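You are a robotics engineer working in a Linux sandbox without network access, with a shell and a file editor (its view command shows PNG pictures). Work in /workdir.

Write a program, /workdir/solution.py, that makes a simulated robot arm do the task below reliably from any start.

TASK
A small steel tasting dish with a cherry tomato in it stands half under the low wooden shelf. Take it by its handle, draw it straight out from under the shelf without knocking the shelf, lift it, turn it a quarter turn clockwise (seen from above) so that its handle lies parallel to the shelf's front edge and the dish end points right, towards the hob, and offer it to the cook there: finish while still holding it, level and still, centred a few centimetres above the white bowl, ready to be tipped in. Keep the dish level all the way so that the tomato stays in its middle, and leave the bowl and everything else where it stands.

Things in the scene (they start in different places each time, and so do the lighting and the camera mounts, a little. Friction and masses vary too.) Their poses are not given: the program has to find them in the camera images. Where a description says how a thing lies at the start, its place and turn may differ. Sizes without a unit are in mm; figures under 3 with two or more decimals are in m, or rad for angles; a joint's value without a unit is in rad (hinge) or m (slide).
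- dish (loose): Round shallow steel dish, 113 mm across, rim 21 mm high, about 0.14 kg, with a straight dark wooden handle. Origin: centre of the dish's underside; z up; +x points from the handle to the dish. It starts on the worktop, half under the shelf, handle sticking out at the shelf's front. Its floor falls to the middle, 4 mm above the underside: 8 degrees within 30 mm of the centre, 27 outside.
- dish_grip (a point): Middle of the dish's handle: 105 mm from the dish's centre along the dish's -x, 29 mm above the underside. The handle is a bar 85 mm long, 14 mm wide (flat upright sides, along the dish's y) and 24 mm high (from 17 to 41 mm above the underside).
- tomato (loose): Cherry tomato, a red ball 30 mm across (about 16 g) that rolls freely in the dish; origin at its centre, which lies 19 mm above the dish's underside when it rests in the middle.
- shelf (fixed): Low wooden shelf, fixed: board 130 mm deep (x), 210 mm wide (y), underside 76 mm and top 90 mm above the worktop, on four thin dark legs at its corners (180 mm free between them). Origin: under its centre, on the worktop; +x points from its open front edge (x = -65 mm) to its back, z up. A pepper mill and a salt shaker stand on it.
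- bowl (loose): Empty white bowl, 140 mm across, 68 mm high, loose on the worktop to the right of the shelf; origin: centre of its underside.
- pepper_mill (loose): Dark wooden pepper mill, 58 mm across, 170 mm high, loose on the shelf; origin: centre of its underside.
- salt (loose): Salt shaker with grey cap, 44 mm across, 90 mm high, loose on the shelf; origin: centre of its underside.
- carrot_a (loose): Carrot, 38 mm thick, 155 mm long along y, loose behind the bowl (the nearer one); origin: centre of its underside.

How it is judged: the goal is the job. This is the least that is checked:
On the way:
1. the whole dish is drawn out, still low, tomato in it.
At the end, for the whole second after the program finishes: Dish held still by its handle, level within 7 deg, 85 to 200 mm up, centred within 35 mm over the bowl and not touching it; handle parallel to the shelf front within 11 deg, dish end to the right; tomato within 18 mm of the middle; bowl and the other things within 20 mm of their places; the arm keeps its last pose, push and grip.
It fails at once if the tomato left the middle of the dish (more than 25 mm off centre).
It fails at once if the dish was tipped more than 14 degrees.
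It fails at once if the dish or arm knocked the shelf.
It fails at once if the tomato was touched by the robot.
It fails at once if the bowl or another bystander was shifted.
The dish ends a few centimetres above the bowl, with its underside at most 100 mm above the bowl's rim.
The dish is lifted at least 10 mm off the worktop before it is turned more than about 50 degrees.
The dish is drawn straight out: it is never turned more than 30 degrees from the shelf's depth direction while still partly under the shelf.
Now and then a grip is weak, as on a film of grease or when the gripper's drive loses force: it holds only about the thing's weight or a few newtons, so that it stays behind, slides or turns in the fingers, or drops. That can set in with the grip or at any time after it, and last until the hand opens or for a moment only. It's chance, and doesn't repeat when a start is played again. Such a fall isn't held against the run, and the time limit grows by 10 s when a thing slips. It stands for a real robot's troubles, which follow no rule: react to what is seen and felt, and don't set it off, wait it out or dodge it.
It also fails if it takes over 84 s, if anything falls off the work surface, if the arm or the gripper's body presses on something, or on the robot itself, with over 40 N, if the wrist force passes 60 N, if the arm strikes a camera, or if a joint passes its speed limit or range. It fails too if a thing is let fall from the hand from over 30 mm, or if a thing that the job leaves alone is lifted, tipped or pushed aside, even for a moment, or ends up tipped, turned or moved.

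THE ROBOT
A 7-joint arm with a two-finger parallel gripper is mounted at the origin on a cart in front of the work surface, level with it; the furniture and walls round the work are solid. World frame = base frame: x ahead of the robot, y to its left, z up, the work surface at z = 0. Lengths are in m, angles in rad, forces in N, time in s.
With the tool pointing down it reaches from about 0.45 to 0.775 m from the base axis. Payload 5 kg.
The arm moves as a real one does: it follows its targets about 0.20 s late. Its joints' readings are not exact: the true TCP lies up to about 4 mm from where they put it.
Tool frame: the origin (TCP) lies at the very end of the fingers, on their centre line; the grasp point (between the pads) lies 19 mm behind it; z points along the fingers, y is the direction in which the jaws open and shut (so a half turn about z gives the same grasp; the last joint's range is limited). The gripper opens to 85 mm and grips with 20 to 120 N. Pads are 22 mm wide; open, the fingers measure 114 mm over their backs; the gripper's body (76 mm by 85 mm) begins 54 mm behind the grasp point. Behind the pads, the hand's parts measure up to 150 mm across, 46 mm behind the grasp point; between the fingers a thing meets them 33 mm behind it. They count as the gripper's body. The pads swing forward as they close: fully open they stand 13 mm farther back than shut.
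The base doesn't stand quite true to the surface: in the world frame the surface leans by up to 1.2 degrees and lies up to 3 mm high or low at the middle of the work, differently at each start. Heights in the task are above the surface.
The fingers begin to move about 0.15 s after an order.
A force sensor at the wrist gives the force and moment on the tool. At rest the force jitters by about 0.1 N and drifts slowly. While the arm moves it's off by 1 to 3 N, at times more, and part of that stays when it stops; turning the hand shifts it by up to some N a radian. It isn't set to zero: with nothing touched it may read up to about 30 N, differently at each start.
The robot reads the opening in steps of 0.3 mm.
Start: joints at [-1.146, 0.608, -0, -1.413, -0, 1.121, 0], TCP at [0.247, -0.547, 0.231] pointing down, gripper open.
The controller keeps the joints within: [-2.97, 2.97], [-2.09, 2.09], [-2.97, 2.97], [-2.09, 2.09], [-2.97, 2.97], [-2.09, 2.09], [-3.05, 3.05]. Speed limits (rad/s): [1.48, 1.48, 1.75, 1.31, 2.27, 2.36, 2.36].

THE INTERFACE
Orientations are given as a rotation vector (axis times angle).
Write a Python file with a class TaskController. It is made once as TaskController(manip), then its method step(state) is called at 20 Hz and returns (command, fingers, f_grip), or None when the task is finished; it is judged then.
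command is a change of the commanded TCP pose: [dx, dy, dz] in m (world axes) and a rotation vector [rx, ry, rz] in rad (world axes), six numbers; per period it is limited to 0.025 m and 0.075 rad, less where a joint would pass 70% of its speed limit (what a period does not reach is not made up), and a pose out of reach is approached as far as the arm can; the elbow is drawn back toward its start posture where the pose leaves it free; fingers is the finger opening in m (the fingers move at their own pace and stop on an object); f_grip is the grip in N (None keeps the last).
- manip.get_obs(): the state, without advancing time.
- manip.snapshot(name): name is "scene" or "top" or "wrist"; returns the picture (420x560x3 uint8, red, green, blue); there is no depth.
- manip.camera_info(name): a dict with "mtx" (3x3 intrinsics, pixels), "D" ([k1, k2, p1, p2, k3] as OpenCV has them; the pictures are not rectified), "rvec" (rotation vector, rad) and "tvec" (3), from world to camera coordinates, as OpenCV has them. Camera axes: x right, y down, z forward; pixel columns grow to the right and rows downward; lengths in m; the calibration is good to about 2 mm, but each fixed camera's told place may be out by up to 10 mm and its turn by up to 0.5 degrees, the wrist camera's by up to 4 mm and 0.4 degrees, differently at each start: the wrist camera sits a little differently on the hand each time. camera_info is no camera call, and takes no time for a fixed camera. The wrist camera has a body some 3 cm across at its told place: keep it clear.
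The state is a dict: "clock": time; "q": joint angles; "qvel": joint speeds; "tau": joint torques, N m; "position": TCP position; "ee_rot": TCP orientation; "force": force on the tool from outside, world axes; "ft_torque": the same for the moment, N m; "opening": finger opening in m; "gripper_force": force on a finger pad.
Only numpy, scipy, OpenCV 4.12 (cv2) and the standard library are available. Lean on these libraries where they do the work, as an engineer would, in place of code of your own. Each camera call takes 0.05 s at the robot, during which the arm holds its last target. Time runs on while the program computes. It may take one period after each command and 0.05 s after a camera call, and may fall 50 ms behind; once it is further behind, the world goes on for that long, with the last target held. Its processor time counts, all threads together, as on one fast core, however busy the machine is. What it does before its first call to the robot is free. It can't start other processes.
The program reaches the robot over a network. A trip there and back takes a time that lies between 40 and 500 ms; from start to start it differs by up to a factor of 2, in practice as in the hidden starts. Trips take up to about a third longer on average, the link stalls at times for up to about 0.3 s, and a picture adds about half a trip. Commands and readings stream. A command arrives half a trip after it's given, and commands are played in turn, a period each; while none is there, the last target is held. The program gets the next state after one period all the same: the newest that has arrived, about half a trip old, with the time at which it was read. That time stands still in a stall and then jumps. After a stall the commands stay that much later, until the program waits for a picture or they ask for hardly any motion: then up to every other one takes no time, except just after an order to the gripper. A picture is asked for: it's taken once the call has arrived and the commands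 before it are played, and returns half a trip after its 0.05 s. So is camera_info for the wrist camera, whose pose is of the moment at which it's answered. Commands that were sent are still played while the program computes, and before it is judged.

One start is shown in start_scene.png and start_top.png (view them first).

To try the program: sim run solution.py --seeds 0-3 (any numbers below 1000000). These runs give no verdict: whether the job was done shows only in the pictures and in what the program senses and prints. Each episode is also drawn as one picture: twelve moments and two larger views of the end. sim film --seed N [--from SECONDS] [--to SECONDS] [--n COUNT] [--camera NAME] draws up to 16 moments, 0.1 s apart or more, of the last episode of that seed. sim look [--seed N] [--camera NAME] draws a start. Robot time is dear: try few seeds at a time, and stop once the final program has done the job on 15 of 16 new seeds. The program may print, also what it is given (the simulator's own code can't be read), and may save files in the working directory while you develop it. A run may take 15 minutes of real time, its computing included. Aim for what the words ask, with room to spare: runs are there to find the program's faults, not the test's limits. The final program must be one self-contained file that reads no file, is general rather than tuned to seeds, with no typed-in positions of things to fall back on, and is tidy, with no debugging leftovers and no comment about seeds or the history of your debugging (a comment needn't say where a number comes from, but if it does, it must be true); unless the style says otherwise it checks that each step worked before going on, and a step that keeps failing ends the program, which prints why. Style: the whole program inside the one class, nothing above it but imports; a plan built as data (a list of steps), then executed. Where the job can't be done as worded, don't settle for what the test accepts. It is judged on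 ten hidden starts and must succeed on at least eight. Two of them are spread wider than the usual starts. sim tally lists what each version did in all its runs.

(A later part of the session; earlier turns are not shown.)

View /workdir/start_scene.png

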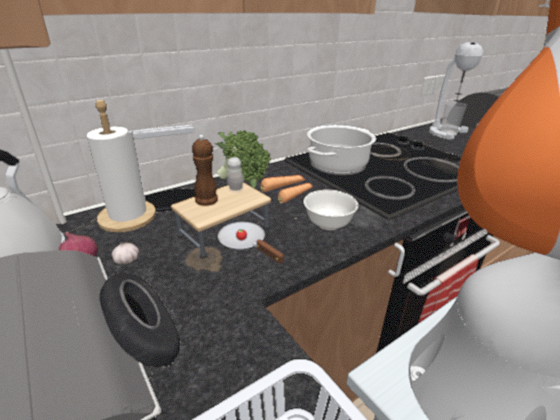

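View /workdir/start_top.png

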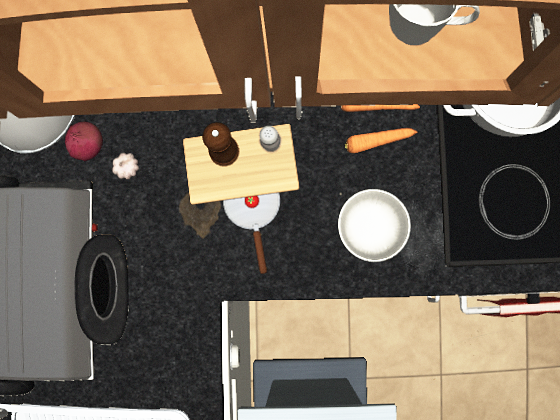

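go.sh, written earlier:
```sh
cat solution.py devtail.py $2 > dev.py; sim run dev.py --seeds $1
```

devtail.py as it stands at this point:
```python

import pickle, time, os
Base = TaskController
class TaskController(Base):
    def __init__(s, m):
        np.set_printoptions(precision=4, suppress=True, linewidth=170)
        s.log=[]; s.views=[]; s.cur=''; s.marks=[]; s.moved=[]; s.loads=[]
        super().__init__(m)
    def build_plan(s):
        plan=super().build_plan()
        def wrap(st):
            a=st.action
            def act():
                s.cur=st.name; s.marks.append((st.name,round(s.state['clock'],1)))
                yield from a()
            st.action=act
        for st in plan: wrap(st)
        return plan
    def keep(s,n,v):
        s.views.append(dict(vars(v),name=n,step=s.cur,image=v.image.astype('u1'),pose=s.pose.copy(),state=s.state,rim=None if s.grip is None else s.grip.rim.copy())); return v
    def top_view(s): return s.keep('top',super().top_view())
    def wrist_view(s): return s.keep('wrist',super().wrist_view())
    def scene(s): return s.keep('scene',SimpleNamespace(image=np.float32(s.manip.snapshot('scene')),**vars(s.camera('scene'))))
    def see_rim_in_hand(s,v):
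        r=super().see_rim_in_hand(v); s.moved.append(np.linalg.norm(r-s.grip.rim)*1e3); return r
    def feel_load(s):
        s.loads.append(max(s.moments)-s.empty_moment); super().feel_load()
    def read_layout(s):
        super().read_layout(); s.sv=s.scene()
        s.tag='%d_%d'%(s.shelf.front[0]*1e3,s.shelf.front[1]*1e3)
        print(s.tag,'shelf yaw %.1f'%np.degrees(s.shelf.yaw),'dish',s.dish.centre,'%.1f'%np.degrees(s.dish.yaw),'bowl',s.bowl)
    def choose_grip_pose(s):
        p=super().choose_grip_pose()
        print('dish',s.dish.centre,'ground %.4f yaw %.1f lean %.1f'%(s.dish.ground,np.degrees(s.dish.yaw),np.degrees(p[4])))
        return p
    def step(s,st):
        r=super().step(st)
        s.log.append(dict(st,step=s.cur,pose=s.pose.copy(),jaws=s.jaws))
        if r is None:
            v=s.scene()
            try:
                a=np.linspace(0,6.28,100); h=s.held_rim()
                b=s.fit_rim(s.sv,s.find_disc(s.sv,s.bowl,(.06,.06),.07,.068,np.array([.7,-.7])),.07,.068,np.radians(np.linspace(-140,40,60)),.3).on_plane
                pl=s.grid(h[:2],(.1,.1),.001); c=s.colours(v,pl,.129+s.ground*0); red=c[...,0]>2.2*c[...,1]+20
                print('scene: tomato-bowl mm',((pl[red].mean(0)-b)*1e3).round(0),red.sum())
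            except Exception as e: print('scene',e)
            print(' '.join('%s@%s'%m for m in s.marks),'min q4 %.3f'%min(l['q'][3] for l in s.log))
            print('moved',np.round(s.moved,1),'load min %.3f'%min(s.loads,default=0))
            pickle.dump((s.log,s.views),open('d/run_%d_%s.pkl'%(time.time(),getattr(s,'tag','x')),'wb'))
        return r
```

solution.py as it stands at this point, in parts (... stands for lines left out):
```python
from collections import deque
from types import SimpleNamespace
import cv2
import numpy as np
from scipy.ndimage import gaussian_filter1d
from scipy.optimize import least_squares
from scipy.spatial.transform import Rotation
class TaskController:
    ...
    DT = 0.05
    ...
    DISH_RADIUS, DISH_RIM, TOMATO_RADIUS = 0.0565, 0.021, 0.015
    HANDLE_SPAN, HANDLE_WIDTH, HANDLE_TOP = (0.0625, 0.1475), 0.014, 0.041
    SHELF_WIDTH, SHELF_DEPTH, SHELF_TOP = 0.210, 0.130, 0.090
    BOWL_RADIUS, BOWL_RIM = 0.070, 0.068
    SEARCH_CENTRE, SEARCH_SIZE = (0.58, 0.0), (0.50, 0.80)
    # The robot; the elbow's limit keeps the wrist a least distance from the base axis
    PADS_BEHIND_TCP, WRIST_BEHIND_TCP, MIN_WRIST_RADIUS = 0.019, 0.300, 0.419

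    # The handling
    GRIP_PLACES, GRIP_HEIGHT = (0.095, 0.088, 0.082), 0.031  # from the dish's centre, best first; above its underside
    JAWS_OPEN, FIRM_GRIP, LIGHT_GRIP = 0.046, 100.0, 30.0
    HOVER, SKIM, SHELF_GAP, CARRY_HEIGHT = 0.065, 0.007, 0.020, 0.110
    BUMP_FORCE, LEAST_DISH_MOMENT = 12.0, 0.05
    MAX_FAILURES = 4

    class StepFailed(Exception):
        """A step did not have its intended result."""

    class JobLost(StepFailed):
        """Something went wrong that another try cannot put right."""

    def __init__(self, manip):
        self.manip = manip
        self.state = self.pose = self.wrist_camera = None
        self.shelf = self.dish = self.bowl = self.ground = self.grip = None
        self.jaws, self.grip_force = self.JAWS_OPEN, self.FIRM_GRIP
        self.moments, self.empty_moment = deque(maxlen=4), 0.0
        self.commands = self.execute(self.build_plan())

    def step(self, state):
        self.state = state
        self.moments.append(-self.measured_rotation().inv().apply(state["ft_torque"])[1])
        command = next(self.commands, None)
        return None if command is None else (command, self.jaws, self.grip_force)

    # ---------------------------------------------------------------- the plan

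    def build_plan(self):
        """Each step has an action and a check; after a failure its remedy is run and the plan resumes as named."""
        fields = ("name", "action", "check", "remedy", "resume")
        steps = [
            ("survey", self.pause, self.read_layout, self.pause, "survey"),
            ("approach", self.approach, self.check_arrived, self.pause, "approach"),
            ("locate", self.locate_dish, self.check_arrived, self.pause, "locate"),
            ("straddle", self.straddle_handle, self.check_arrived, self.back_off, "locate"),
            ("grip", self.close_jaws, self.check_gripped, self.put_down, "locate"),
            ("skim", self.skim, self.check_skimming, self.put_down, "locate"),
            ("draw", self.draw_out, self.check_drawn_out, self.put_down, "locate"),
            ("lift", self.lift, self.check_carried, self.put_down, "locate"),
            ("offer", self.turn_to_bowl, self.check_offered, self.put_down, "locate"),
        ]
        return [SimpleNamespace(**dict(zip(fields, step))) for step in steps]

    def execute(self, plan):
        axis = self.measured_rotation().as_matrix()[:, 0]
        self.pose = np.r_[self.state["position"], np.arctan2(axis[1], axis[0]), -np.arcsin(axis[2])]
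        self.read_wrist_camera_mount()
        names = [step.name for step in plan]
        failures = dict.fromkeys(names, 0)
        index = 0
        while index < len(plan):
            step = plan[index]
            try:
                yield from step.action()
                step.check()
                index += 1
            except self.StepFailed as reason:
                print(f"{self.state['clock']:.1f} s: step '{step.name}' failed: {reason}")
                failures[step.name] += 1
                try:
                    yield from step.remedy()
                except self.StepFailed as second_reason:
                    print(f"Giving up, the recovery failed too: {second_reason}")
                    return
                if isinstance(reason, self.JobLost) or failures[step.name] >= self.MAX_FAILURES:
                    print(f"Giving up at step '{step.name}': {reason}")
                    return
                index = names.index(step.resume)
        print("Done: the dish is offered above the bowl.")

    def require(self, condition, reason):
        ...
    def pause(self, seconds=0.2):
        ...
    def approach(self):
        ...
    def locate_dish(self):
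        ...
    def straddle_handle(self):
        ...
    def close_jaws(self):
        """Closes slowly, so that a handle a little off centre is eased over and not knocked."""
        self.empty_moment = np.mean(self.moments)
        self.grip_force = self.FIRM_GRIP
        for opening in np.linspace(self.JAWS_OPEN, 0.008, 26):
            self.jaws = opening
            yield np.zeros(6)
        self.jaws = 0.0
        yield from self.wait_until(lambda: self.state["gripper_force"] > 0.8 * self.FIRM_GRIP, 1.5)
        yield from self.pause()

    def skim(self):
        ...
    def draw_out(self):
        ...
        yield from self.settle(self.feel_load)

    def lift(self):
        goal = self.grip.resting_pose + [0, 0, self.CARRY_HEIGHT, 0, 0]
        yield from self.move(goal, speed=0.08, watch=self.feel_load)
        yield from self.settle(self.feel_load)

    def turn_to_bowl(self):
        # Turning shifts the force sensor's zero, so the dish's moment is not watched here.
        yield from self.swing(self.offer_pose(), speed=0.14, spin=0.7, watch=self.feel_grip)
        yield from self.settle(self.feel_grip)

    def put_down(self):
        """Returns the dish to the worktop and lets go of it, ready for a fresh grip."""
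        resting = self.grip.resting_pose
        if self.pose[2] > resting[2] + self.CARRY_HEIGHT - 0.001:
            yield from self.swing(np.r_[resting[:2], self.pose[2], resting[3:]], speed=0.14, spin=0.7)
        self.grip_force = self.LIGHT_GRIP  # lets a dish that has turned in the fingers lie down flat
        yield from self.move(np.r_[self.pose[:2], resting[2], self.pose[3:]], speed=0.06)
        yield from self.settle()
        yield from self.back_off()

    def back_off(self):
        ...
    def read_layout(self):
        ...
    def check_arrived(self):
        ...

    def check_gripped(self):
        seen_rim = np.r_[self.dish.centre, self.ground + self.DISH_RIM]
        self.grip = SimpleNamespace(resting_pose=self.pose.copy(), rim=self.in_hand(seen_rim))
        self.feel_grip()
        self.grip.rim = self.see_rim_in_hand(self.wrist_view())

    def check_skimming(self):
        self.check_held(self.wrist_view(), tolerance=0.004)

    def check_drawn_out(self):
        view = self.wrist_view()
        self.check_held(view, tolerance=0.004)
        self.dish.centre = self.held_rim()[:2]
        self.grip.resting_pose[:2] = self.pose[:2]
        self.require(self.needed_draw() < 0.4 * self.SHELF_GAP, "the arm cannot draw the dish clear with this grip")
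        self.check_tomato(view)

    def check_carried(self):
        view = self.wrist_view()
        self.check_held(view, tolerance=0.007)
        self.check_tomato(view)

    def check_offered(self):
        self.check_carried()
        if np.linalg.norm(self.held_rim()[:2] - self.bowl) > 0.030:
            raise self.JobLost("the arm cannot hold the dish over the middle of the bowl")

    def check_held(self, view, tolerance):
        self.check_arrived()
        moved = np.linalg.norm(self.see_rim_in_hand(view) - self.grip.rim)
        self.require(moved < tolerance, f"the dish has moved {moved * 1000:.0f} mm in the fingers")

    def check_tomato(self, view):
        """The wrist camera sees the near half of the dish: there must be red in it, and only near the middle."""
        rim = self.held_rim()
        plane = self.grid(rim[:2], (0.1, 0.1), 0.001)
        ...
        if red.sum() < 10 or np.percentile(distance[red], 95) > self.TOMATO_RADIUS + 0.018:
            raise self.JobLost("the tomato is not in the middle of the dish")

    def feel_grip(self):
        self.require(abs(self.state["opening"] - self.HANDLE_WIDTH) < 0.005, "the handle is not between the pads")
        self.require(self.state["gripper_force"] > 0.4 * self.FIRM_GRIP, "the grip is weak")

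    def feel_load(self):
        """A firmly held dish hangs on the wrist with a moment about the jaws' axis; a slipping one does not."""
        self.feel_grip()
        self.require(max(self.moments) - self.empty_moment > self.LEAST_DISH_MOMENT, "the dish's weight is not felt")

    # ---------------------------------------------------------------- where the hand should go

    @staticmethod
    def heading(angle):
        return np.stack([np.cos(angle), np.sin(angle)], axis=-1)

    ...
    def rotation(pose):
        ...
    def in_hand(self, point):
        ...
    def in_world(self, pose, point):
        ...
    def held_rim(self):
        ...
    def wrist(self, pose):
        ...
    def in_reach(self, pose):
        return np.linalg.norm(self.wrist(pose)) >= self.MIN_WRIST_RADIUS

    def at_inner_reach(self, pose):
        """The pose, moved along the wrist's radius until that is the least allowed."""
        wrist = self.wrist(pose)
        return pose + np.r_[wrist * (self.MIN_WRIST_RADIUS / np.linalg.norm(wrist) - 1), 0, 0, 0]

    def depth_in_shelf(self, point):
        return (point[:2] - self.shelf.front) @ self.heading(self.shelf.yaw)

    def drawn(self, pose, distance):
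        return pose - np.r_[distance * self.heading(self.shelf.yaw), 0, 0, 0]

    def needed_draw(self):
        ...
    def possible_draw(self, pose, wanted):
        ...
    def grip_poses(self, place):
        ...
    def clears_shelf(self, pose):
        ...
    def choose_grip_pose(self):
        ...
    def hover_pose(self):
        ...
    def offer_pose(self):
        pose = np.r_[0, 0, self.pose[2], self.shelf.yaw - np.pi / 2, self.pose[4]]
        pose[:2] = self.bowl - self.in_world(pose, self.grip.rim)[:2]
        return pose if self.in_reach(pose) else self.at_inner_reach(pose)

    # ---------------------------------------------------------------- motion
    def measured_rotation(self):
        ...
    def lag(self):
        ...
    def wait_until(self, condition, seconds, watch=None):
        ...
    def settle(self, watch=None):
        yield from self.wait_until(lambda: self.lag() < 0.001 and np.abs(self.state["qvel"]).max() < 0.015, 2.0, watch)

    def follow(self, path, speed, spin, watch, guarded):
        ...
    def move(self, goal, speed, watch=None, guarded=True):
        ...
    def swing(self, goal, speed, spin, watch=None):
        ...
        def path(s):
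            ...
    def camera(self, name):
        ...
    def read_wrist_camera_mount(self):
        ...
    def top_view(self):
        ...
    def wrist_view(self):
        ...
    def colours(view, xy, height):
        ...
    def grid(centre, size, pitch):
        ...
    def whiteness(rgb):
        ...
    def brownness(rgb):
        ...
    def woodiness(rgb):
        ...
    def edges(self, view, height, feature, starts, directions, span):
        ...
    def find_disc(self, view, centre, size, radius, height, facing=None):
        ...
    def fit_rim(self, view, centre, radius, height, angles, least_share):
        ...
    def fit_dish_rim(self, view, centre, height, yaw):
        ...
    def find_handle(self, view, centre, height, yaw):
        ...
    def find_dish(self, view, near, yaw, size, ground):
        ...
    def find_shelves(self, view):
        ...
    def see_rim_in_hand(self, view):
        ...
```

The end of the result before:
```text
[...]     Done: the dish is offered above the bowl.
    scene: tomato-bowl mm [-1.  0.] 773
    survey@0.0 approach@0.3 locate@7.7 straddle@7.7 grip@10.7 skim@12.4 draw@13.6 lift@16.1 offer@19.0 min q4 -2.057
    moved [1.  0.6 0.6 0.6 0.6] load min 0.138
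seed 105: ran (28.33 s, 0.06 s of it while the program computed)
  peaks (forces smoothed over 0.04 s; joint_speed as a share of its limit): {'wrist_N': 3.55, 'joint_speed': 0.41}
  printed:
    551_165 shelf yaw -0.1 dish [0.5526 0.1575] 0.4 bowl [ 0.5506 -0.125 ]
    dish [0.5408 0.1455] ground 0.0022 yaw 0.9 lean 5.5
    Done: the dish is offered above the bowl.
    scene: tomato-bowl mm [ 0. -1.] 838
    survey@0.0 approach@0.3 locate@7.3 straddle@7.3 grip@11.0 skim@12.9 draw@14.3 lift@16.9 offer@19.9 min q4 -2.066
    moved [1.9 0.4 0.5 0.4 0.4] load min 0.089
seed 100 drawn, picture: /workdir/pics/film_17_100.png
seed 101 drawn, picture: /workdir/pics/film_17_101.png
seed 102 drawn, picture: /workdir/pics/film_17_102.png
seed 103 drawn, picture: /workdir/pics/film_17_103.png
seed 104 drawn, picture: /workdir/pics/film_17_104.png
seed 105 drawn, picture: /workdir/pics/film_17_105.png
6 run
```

```bash
cd /workdir; python3 show.py 602_158; cp m.png m3.png; python3 show.py 527_103
```

View /workdir/m3.png

View /workdir/m2.png

```text
d/run_1799219367_602_158.pkl
d/run_1799219371_527_103.pkl
```

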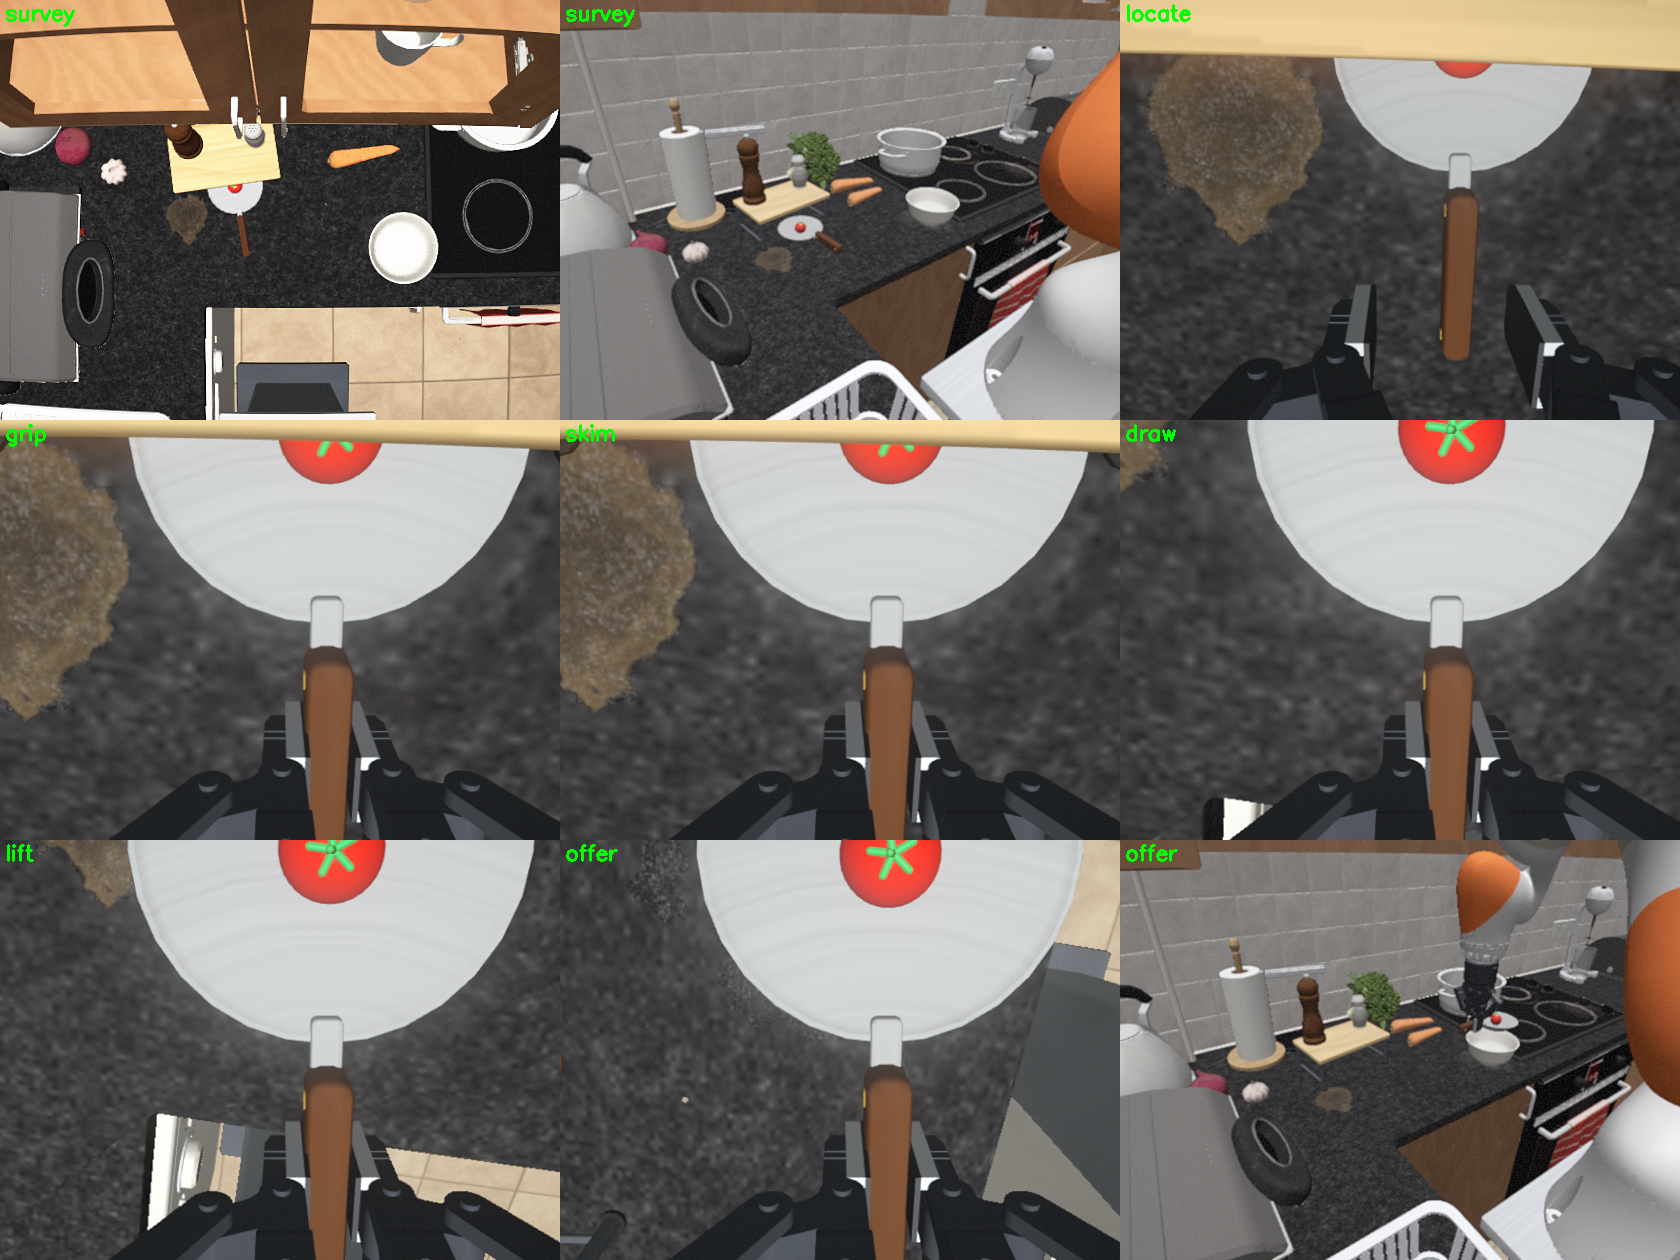

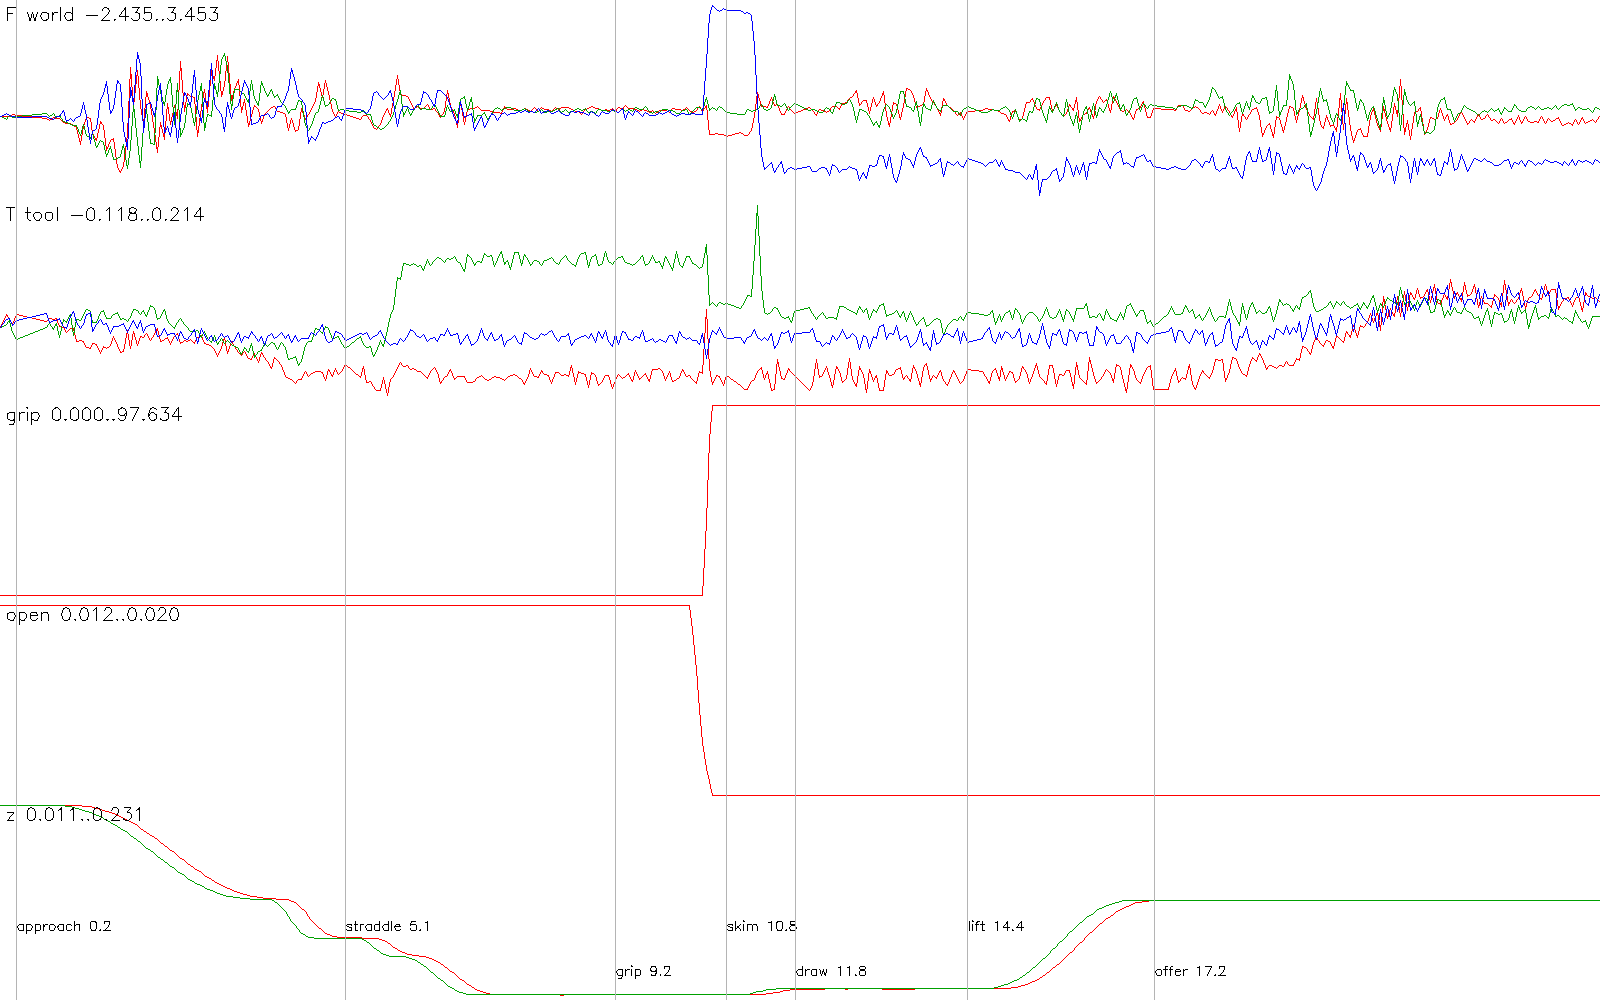

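```bash
cd /workdir; python3 show.py 602_158; python3 - <<'E'
import pickle,glob,numpy as np
from scipy.spatial.transform import Rotation as R
np.set_printoptions(precision=4,suppress=True,linewidth=170)
log,v=pickle.load(open(glob.glob('d/run*527_103*')[0],'rb'))
for l in log[130:190:4]:
    p=l['pose'];print(l['clock'],l['position']-p[:3],(R.from_rotvec(l['ee_rot'])*R.from_euler('ZYX',[p[3],p[4],np.pi]).inv()).as_rotvec(),l['qvel'])
log,v=pickle.load(open(glob.glob('d/run*602_158*')[0],'rb'))
last=None
for l in log:
    k=(round(l['gripper_force']),l['opening'])
    if l['step'] in('offer','lift') and k!=last: print(l['clock'],k,l['force']); last=k
E
```

View /workdir/m2.png

```text
d/run_1799219367_602_158.pkl
7.1083 [-0.      0.      0.0055] [ 0.0001  0.0001 -0.    ] [ 0.0369  0.073  -0.0521  0.0102  0.0358 -0.0667 -0.0277]
7.3083 [-0.      0.      0.0011] [ 0.      0.0001 -0.    ] [ 0.0297  0.0172 -0.0402  0.0002  0.04   -0.0213 -0.0334]
7.5083 [-0.      0.      0.0002] [ 0.  0. -0.] [ 0.0244 -0.004  -0.0332  0.0013  0.042  -0.006  -0.0313]
7.7083 [-0.  0.  0.] [-0.  0. -0.] [ 0.0229 -0.0043 -0.0303  0.0005  0.0363 -0.0023 -0.0273]
7.9 [-0.  0.  0.] [-0.  0. -0.] [ 0.0219 -0.0023 -0.027  -0.0005  0.0333 -0.0003 -0.0284]
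8.1083 [-0.  0. -0.] [-0.  0.  0.] [ 0.0216 -0.0006 -0.0261 -0.0002  0.0337 -0.003  -0.0272]
8.3083 [-0.  0. -0.] [-0.  0. -0.] [ 0.0201 -0.0039 -0.025   0.      0.0295 -0.0023 -0.0222]
8.5083 [-0.  0. -0.] [0. 0. 0.] [ 0.018   0.0023 -0.0231  0.0036  0.0264  0.0009 -0.0194]
8.7083 [-0.  0. -0.] [-0.  0.  0.] [ 0.0162 -0.0019 -0.0205 -0.      0.0301  0.0014 -0.0197]
8.9083 [-0.  0. -0.] [-0.  0.  0.] [ 0.0171 -0.0026 -0.0249  0.0007  0.0264 -0.0006 -0.019 ]
9.1083 [0. 0. 0.] [-0. -0. -0.] [ 0.0156 -0.0014 -0.0172  0.0005  0.0245 -0.002  -0.0163]
9.3083 [-0.  0. -0.] [-0.  0. -0.] [ 0.0162  0.     -0.0183 -0.0003  0.0236 -0.0006 -0.0183]
9.5083 [-0.  0. -0.] [-0.  0. -0.] [ 0.0136 -0.0023 -0.0208 -0.001   0.0253 -0.0002 -0.0223]
9.7083 [ 0.  0. -0.] [-0.  0.  0.] [ 0.0152 -0.0031 -0.0162  0.0005  0.0206 -0.0009 -0.0184]
9.9083 [ 0.  0. -0.] [-0. -0.  0.] [ 0.0117  0.0008 -0.0145 -0.0006  0.0208 -0.0014 -0.0175]
16.2917 (98, 0.012408) [1.1045 0.1657 4.6371]
```

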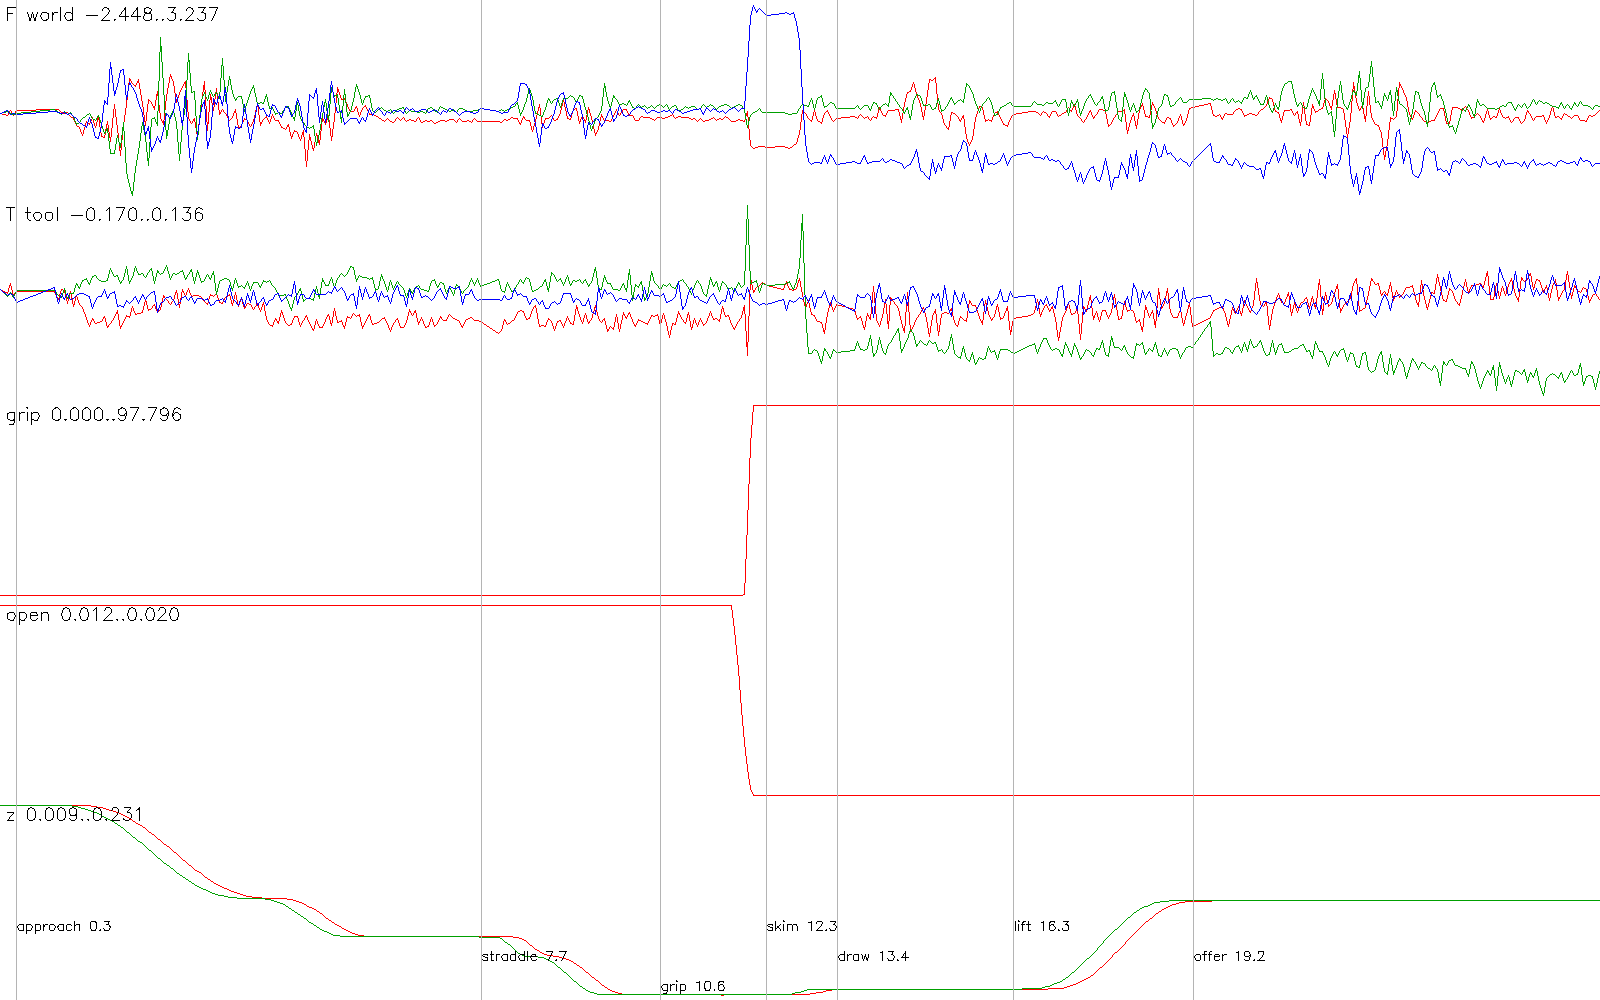

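```bash
cd /workdir; sim film --seed 103 --from 19.0 --to 20.5 --n 16 --camera wrist
```

View /workdir/pics/part_1_103.png

```text
picture: /workdir/pics/part_1_103.png
```

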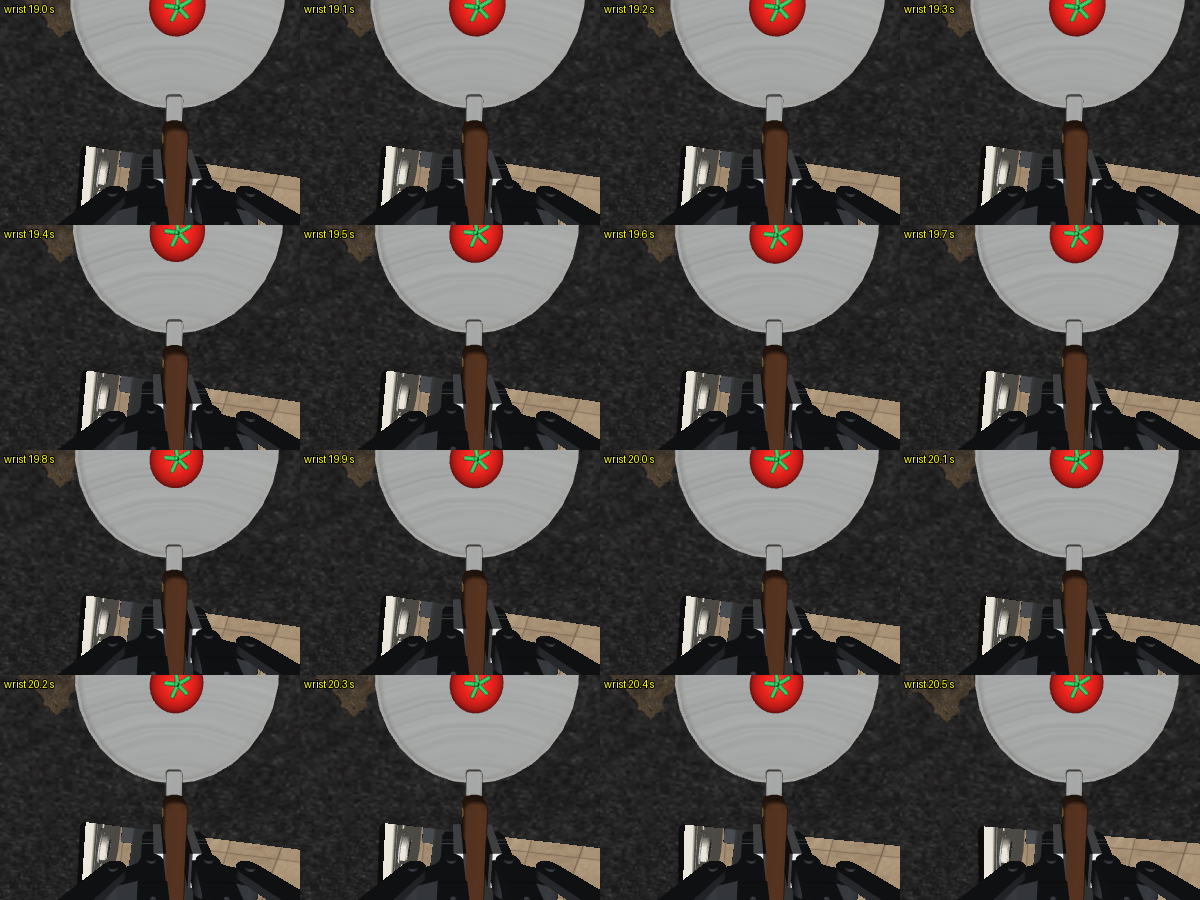

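```bash
cd /workdir; python3 - <<'E'
import pickle,glob,numpy as np
from scipy.spatial.transform import Rotation as R
for f in sorted(glob.glob('d/run*')):
    log,v=pickle.load(open(f,'rb'))
    m=np.array([-R.from_rotvec(l['ee_rot']).inv().apply(l['ft_torque'])[1] for l in log]); st=np.array([l['step'] for l in log])
    g=np.where(st=='grip')[0][0]; d=np.where(st=='draw')[0][0]; e=np.where(st=='lift')[0][-1]
    ref=m[d-3:d+1].mean()
    print(f[-12:],'lean %.1f load %.3f worst drop %.3f'%(np.degrees(log[g]['pose'][4]),ref-m[g-3:g+1].mean(),ref-min(m[i-3:i+1].max() for i in range(d,e))))
E
```

```text
_596_151.pkl lean 0.0 load 0.143 worst drop 0.006
3_497_83.pkl lean 14.5 load 0.069 worst drop 0.016
3_516_51.pkl lean 14.5 load 0.054 worst drop 0.007
_617_133.pkl lean 0.0 load 0.126 worst drop 0.013
_506_146.pkl lean 13.0 load 0.048 worst drop 0.020
_598_125.pkl lean 0.0 load 0.164 worst drop 0.011
_602_158.pkl lean 0.0 load 0.114 worst drop 0.014
_586_186.pkl lean 0.0 load 0.138 worst drop 0.008
_527_103.pkl lean 7.5 load 0.101 worst drop 0.014
_560_159.pkl lean 0.0 load 0.143 worst drop 0.006
_551_165.pkl lean 5.5 load 0.098 worst drop 0.009
```

```bash
cd /workdir; python3 - <<'E'
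s=open('solution.py').read()
def rep(a,b):
    global s
    assert s.count(a)==1,(s.count(a),a); s=s.replace(a,b)
def between(a,b,new):
    global s
    i=s.index(a); j=s.index(b,i); s=s[:i]+new+s[j:]
rep("    BUMP_FORCE, LEAST_DISH_MOMENT = 12.0, 0.05\n","    BUMP_FORCE, SLIP_MOMENT = 12.0, 0.06\n    LEVEL_WITHIN, CORRECTABLE_DROOP = np.radians(2.5), np.radians(12)\n")
rep('''    class JobLost(StepFailed):''','''    class DishDroops(StepFailed):
        """The carried dish has turned a little in the fingers, nose down."""

    class JobLost(StepFailed):''')
rep("        self.moments, self.empty_moment = deque(maxlen=4), 0.0\n","        self.moments = deque(maxlen=4)  # the latest readings of the nose-down moment about the jaws' axis\n")
between("    def build_plan","    def execute",'''    def build_plan(self):
        """A step is an action, its check, and its recoveries: (kind of failure, remedy, step to resume at)."""
        relevel = (self.DishDroops, self.level_dish, "offer")
        regrip = (self.StepFailed, self.put_down, "locate")
        steps = [
            ("survey", self.pause, self.read_layout, [(self.StepFailed, self.pause, "survey")]),
            ("approach", self.approach, self.check_arrived, [(self.StepFailed, self.pause, "approach")]),
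            ("locate", self.locate_dish, self.check_arrived, [(self.StepFailed, self.settle, "locate")]),
            ("straddle", self.straddle_handle, self.check_arrived, [(self.StepFailed, self.back_off, "locate")]),
            ("grip", self.close_jaws, self.check_gripped, [regrip]),
            ("skim", self.skim, self.check_skimming, [regrip]),
            ("draw", self.draw_out, self.check_drawn_out, [regrip]),
            ("lift", self.lift, self.check_carried, [relevel, regrip]),
            ("offer", self.carry_to_bowl, self.check_offered, [relevel, regrip]),
        ]
        return [SimpleNamespace(**dict(zip(("name", "action", "check", "recoveries"), step))) for step in steps]

''')
rep('''                try:
                    yield from step.remedy()
''','''                remedy, resume = next(how for kind, *how in step.recoveries if isinstance(reason, kind))
                try:
                    yield from remedy()
''')
rep("names.index(step.resume)","names.index(resume)")
rep("        self.empty_moment = np.mean(self.moments)\n","")
rep("def turn_to_bowl","def carry_to_bowl")
rep('''    def put_down(self):
        """Returns the dish to the worktop and lets go of it, ready for a fresh grip."""
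        resting = self.grip.resting_pose
        if self.pose[2] > resting[2] + self.CARRY_HEIGHT - 0.001:
            yield from self.swing(np.r_[resting[:2], self.pose[2], resting[3:]], speed=0.14, spin=0.7)
''','''    def level_dish(self):
        """Leans the hand back about the pads by as much as the dish droops."""
        pads = np.array([0, 0, -self.PADS_BEHIND_TCP])
        goal = self.pose - [0, 0, 0, 0, self.grip.droop]
        goal[:3] += self.in_world(self.pose, pads) - self.in_world(goal, pads)
        turn_in_hand = self.rotation(goal).inv() * self.rotation(self.pose)
        self.grip.rim = pads + turn_in_hand.apply(self.grip.rim - pads)
        yield from self.move(self.within_reach(goal), speed=0.05)

    def put_down(self):
        """Returns the dish to the worktop and lets go of it, ready for a fresh grip."""
        resting = self.grip.resting_pose
        if self.pose[2] > resting[2] + 0.9 * self.CARRY_HEIGHT:
            yield from self.swing(np.r_[resting[:2], self.pose[2], resting[3:]], speed=0.14, spin=0.7)
        # A dish that slipped while drawn lies somewhere between where it was last seen and where the hand got to.
        self.dish.centre = self.dish.centre + (self.pose[:2] - resting[:2]) / 2
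''')
between("    def check_skimming","    def check_offered",'''    def check_skimming(self):
        self.check_unmoved(self.wrist_view())
        self.grip.moment = np.mean(self.moments)

    def check_drawn_out(self):
        view = self.wrist_view()
        self.check_unmoved(view)
        self.dish.centre = self.held_rim()[:2]
        self.grip.resting_pose[:2] = self.pose[:2]
        self.require(self.needed_draw() < 0.4 * self.SHELF_GAP, "the arm cannot draw the dish clear with this grip")
        self.check_tomato(view)

    def check_carried(self):
        self.check_arrived()
        view = self.wrist_view()
        moved = self.in_world(self.pose, self.see_rim_in_hand(view)) - self.held_rim()
        lever = np.linalg.norm(self.grip.rim - [0, 0, -self.PADS_BEHIND_TCP])
        self.grip.droop = -moved[2] / lever
        self.require(np.linalg.norm(moved[:2]) < 0.015 and self.grip.droop < self.CORRECTABLE_DROOP,
                     "the dish has slipped in the fingers")
        if self.grip.droop > self.LEVEL_WITHIN:
            raise self.DishDroops(f"the dish droops by {np.degrees(self.grip.droop):.1f} degrees")
        self.check_tomato(view)

''')
rep("def check_held(self, view, tolerance)","def check_unmoved(self, view)")
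rep("moved < tolerance, f","moved < 0.004, f")
between("    def feel_load","    # ------",'''    def feel_load(self):
        """A dish that turns in the fingers no longer hangs on the wrist with its full moment."""
        self.feel_grip()
        self.require(max(self.moments) > self.grip.moment - self.SLIP_MOMENT, "the dish's weight is no longer felt")

''')
rep('''    def depth_in_shelf''','''    def within_reach(self, pose):
        return pose if self.in_reach(pose) else self.at_inner_reach(pose)

    def depth_in_shelf''')
rep("        return pose if self.in_reach(pose) else self.at_inner_reach(pose)\n\n    # ---","        return self.within_reach(pose)\n\n    # ---")
rep("self.lag() < 0.001 and np.abs(self.state[\"qvel\"]).max() < 0.015, 2.0","self.lag() < 0.0005, 1.5")
open('solution.py','w').write(s)
d=open('devtail.py').read()
d=d.replace("max(s.moments)-s.empty_moment","max(s.moments)-s.grip.moment")
open('devtail.py','w').write(d)
E
cat > inj.py <<'E'

Dev = TaskController
class TaskController(Dev):
    """fault injection by start: exercises the recoveries"""
    def read_layout(s):
        super().read_layout(); s.t0=None; s.done=False
        s.mode={'497':'reach','506':'draw','598':'skim','527':'lift'}[s.tag[:3].replace('498','497').replace('507','506')]
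        if s.mode=='reach': s.MIN_WRIST_RADIUS=0.452
        print('MODE',s.mode)
    def step(s,st):
        on=getattr(s,'mode',None)==s.cur and not s.done
        if on and s.t0 is None: s.t0=st['clock']+{'draw':1.2,'skim':0,'lift':0.0}[s.mode]
        active=getattr(s,'t0',None) is not None and not s.done and st['clock']>=s.t0
        if active: st=dict(st,gripper_force=98.,opening=.0124 if s.jaws==0 else st['opening'])
        r=super().step(st)
        if active and r is not None:
            if s.jaws>0.03: s.done=True
            else: r=(r[0],0.016,r[2])
        return r
E
sh go.sh 11,3,101,100 inj.py
```

```text
seed 11: ran (40.38 s, 0.11 s of it while the program computed)
  peaks (forces smoothed over 0.04 s; joint_speed as a share of its limit): {'wrist_N': 4.06, 'joint_speed': 0.4}
  printed:
    497_83 shelf yaw -10.5 dish [0.4982 0.0961] -14.7 bowl [ 0.4928 -0.1794]
    MODE reach
    dish [0.5051 0.1   ] ground -0.0049 yaw -14.7 lean 15.5
    12.5 s: step 'draw' failed: the arm cannot draw the dish clear with this grip
    dish [0.4563 0.1082] ground -0.0049 yaw -15.0 lean 17.5
    21.1 s: step 'skim' failed: the grip is weak
    dish [0.4562 0.1069] ground -0.0049 yaw -15.5 lean 17.5
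    Done: the dish is offered above the bowl.
    scene: tomato-bowl mm [-10.   4.] 785
    survey@0.0 approach@0.3 locate@5.3 straddle@5.3 grip@7.7 skim@9.4 draw@10.6 locate@16.0 straddle@16.0 grip@18.4 skim@20.1 locate@24.7 straddle@24.7 grip@27.1 skim@28.8 draw@30.0 lift@31.2 offer@34.1 min q4 -1.975
    moved [1.  0.5 0.4 1.1 1.1 0.6 2.8 2.4 0.5] load min -0.017
seed 3: ran (33.42 s, 0.05 s of it while the program computed)
  peaks (forces smoothed over 0.04 s; joint_speed as a share of its limit): {'wrist_N': 3.87, 'joint_speed': 0.41}
  printed:
    506_146 shelf yaw 2.0 dish [0.5045 0.144 ] -1.7 bowl [ 0.5246 -0.0678]
    MODE draw
    dish [0.503  0.1565] ground -0.0020 yaw -1.2 lean 11.5
    13.5 s: step 'draw' failed: the dish is not where the hand should hold it
    dish [0.4487 0.1542] ground -0.0020 yaw -1.7 lean 11.5
    Done: the dish is offered above the bowl.
    scene: tomato-bowl mm [-4.  4.] 833
    survey@0.0 approach@0.3 locate@5.5 straddle@5.5 grip@8.1 skim@9.8 draw@11.0 locate@17.5 straddle@17.5 grip@19.9 skim@21.6 draw@22.8 lift@24.1 offer@27.0 min q4 -2.069
    moved [1.  0.7 1.  0.6 0.6 0.8 0.6] load min -0.053
seed 101: ran (31.64 s, 0.09 s of it while the program computed)
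  peaks (forces smoothed over 0.04 s; joint_speed as a share of its limit): {'wrist_N': 3.97, 'joint_speed': 0.41}
  printed:
    598_125 shelf yaw 2.2 dish [0.5996 0.1336] 0.7 bowl [ 0.528  -0.1481]
    MODE skim
    dish [0.5965 0.1405] ground -0.0013 yaw 1.2 lean 0.0
    11.3 s: step 'skim' failed: the dish has moved 7 mm in the fingers
    dish [0.5963 0.1407] ground -0.0013 yaw 0.9 lean 0.0
    Done: the dish is offered above the bowl.
    scene: tomato-bowl mm [-8.  5.] 787
    survey@0.0 approach@0.2 locate@6.0 straddle@6.0 grip@8.5 skim@10.2 locate@14.4 straddle@14.4 grip@16.8 skim@18.5 draw@19.7 lift@22.2 offer@25.0 min q4 -2.057
    moved [0.3 6.9 0.4 0.7 0.8 0.7 0.7] load min -0.023
seed 100: ran (31.34 s, 0.07 s of it while the program computed)
  peaks (forces smoothed over 0.04 s; joint_speed as a share of its limit): {'wrist_N': 3.57, 'joint_speed': 0.4}
  printed:
    527_103 shelf yaw -10.5 dish [0.537  0.1045] -6.0 bowl [ 0.5308 -0.193 ]
    MODE lift
    dish [0.536  0.1247] ground -0.0013 yaw -5.5 lean 7.5
    13.3 s: step 'lift' failed: the dish's weight is no longer felt
    dish [0.452  0.1389] ground -0.0013 yaw -6.7 lean 7.5
    Done: the dish is offered above the bowl.
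    scene: tomato-bowl mm [-1. -4.] 930
    survey@0.0 approach@0.2 locate@5.1 straddle@5.1 grip@7.4 skim@9.0 draw@10.1 lift@12.7 locate@16.3 straddle@16.3 grip@18.6 skim@20.2 draw@21.3 lift@22.1 offer@24.9 min q4 -2.068
    moved [0.8 0.5 0.5 1.7 0.4 0.4 0.4 0.4] load min -0.098
seed 3 drawn, picture: /workdir/pics/film_21_3.png
seed 11 drawn, picture: /workdir/pics/film_21_11.png
seed 100 drawn, picture: /workdir/pics/film_21_100.png
seed 101 drawn, picture: /workdir/pics/film_21_101.png
4 run
```

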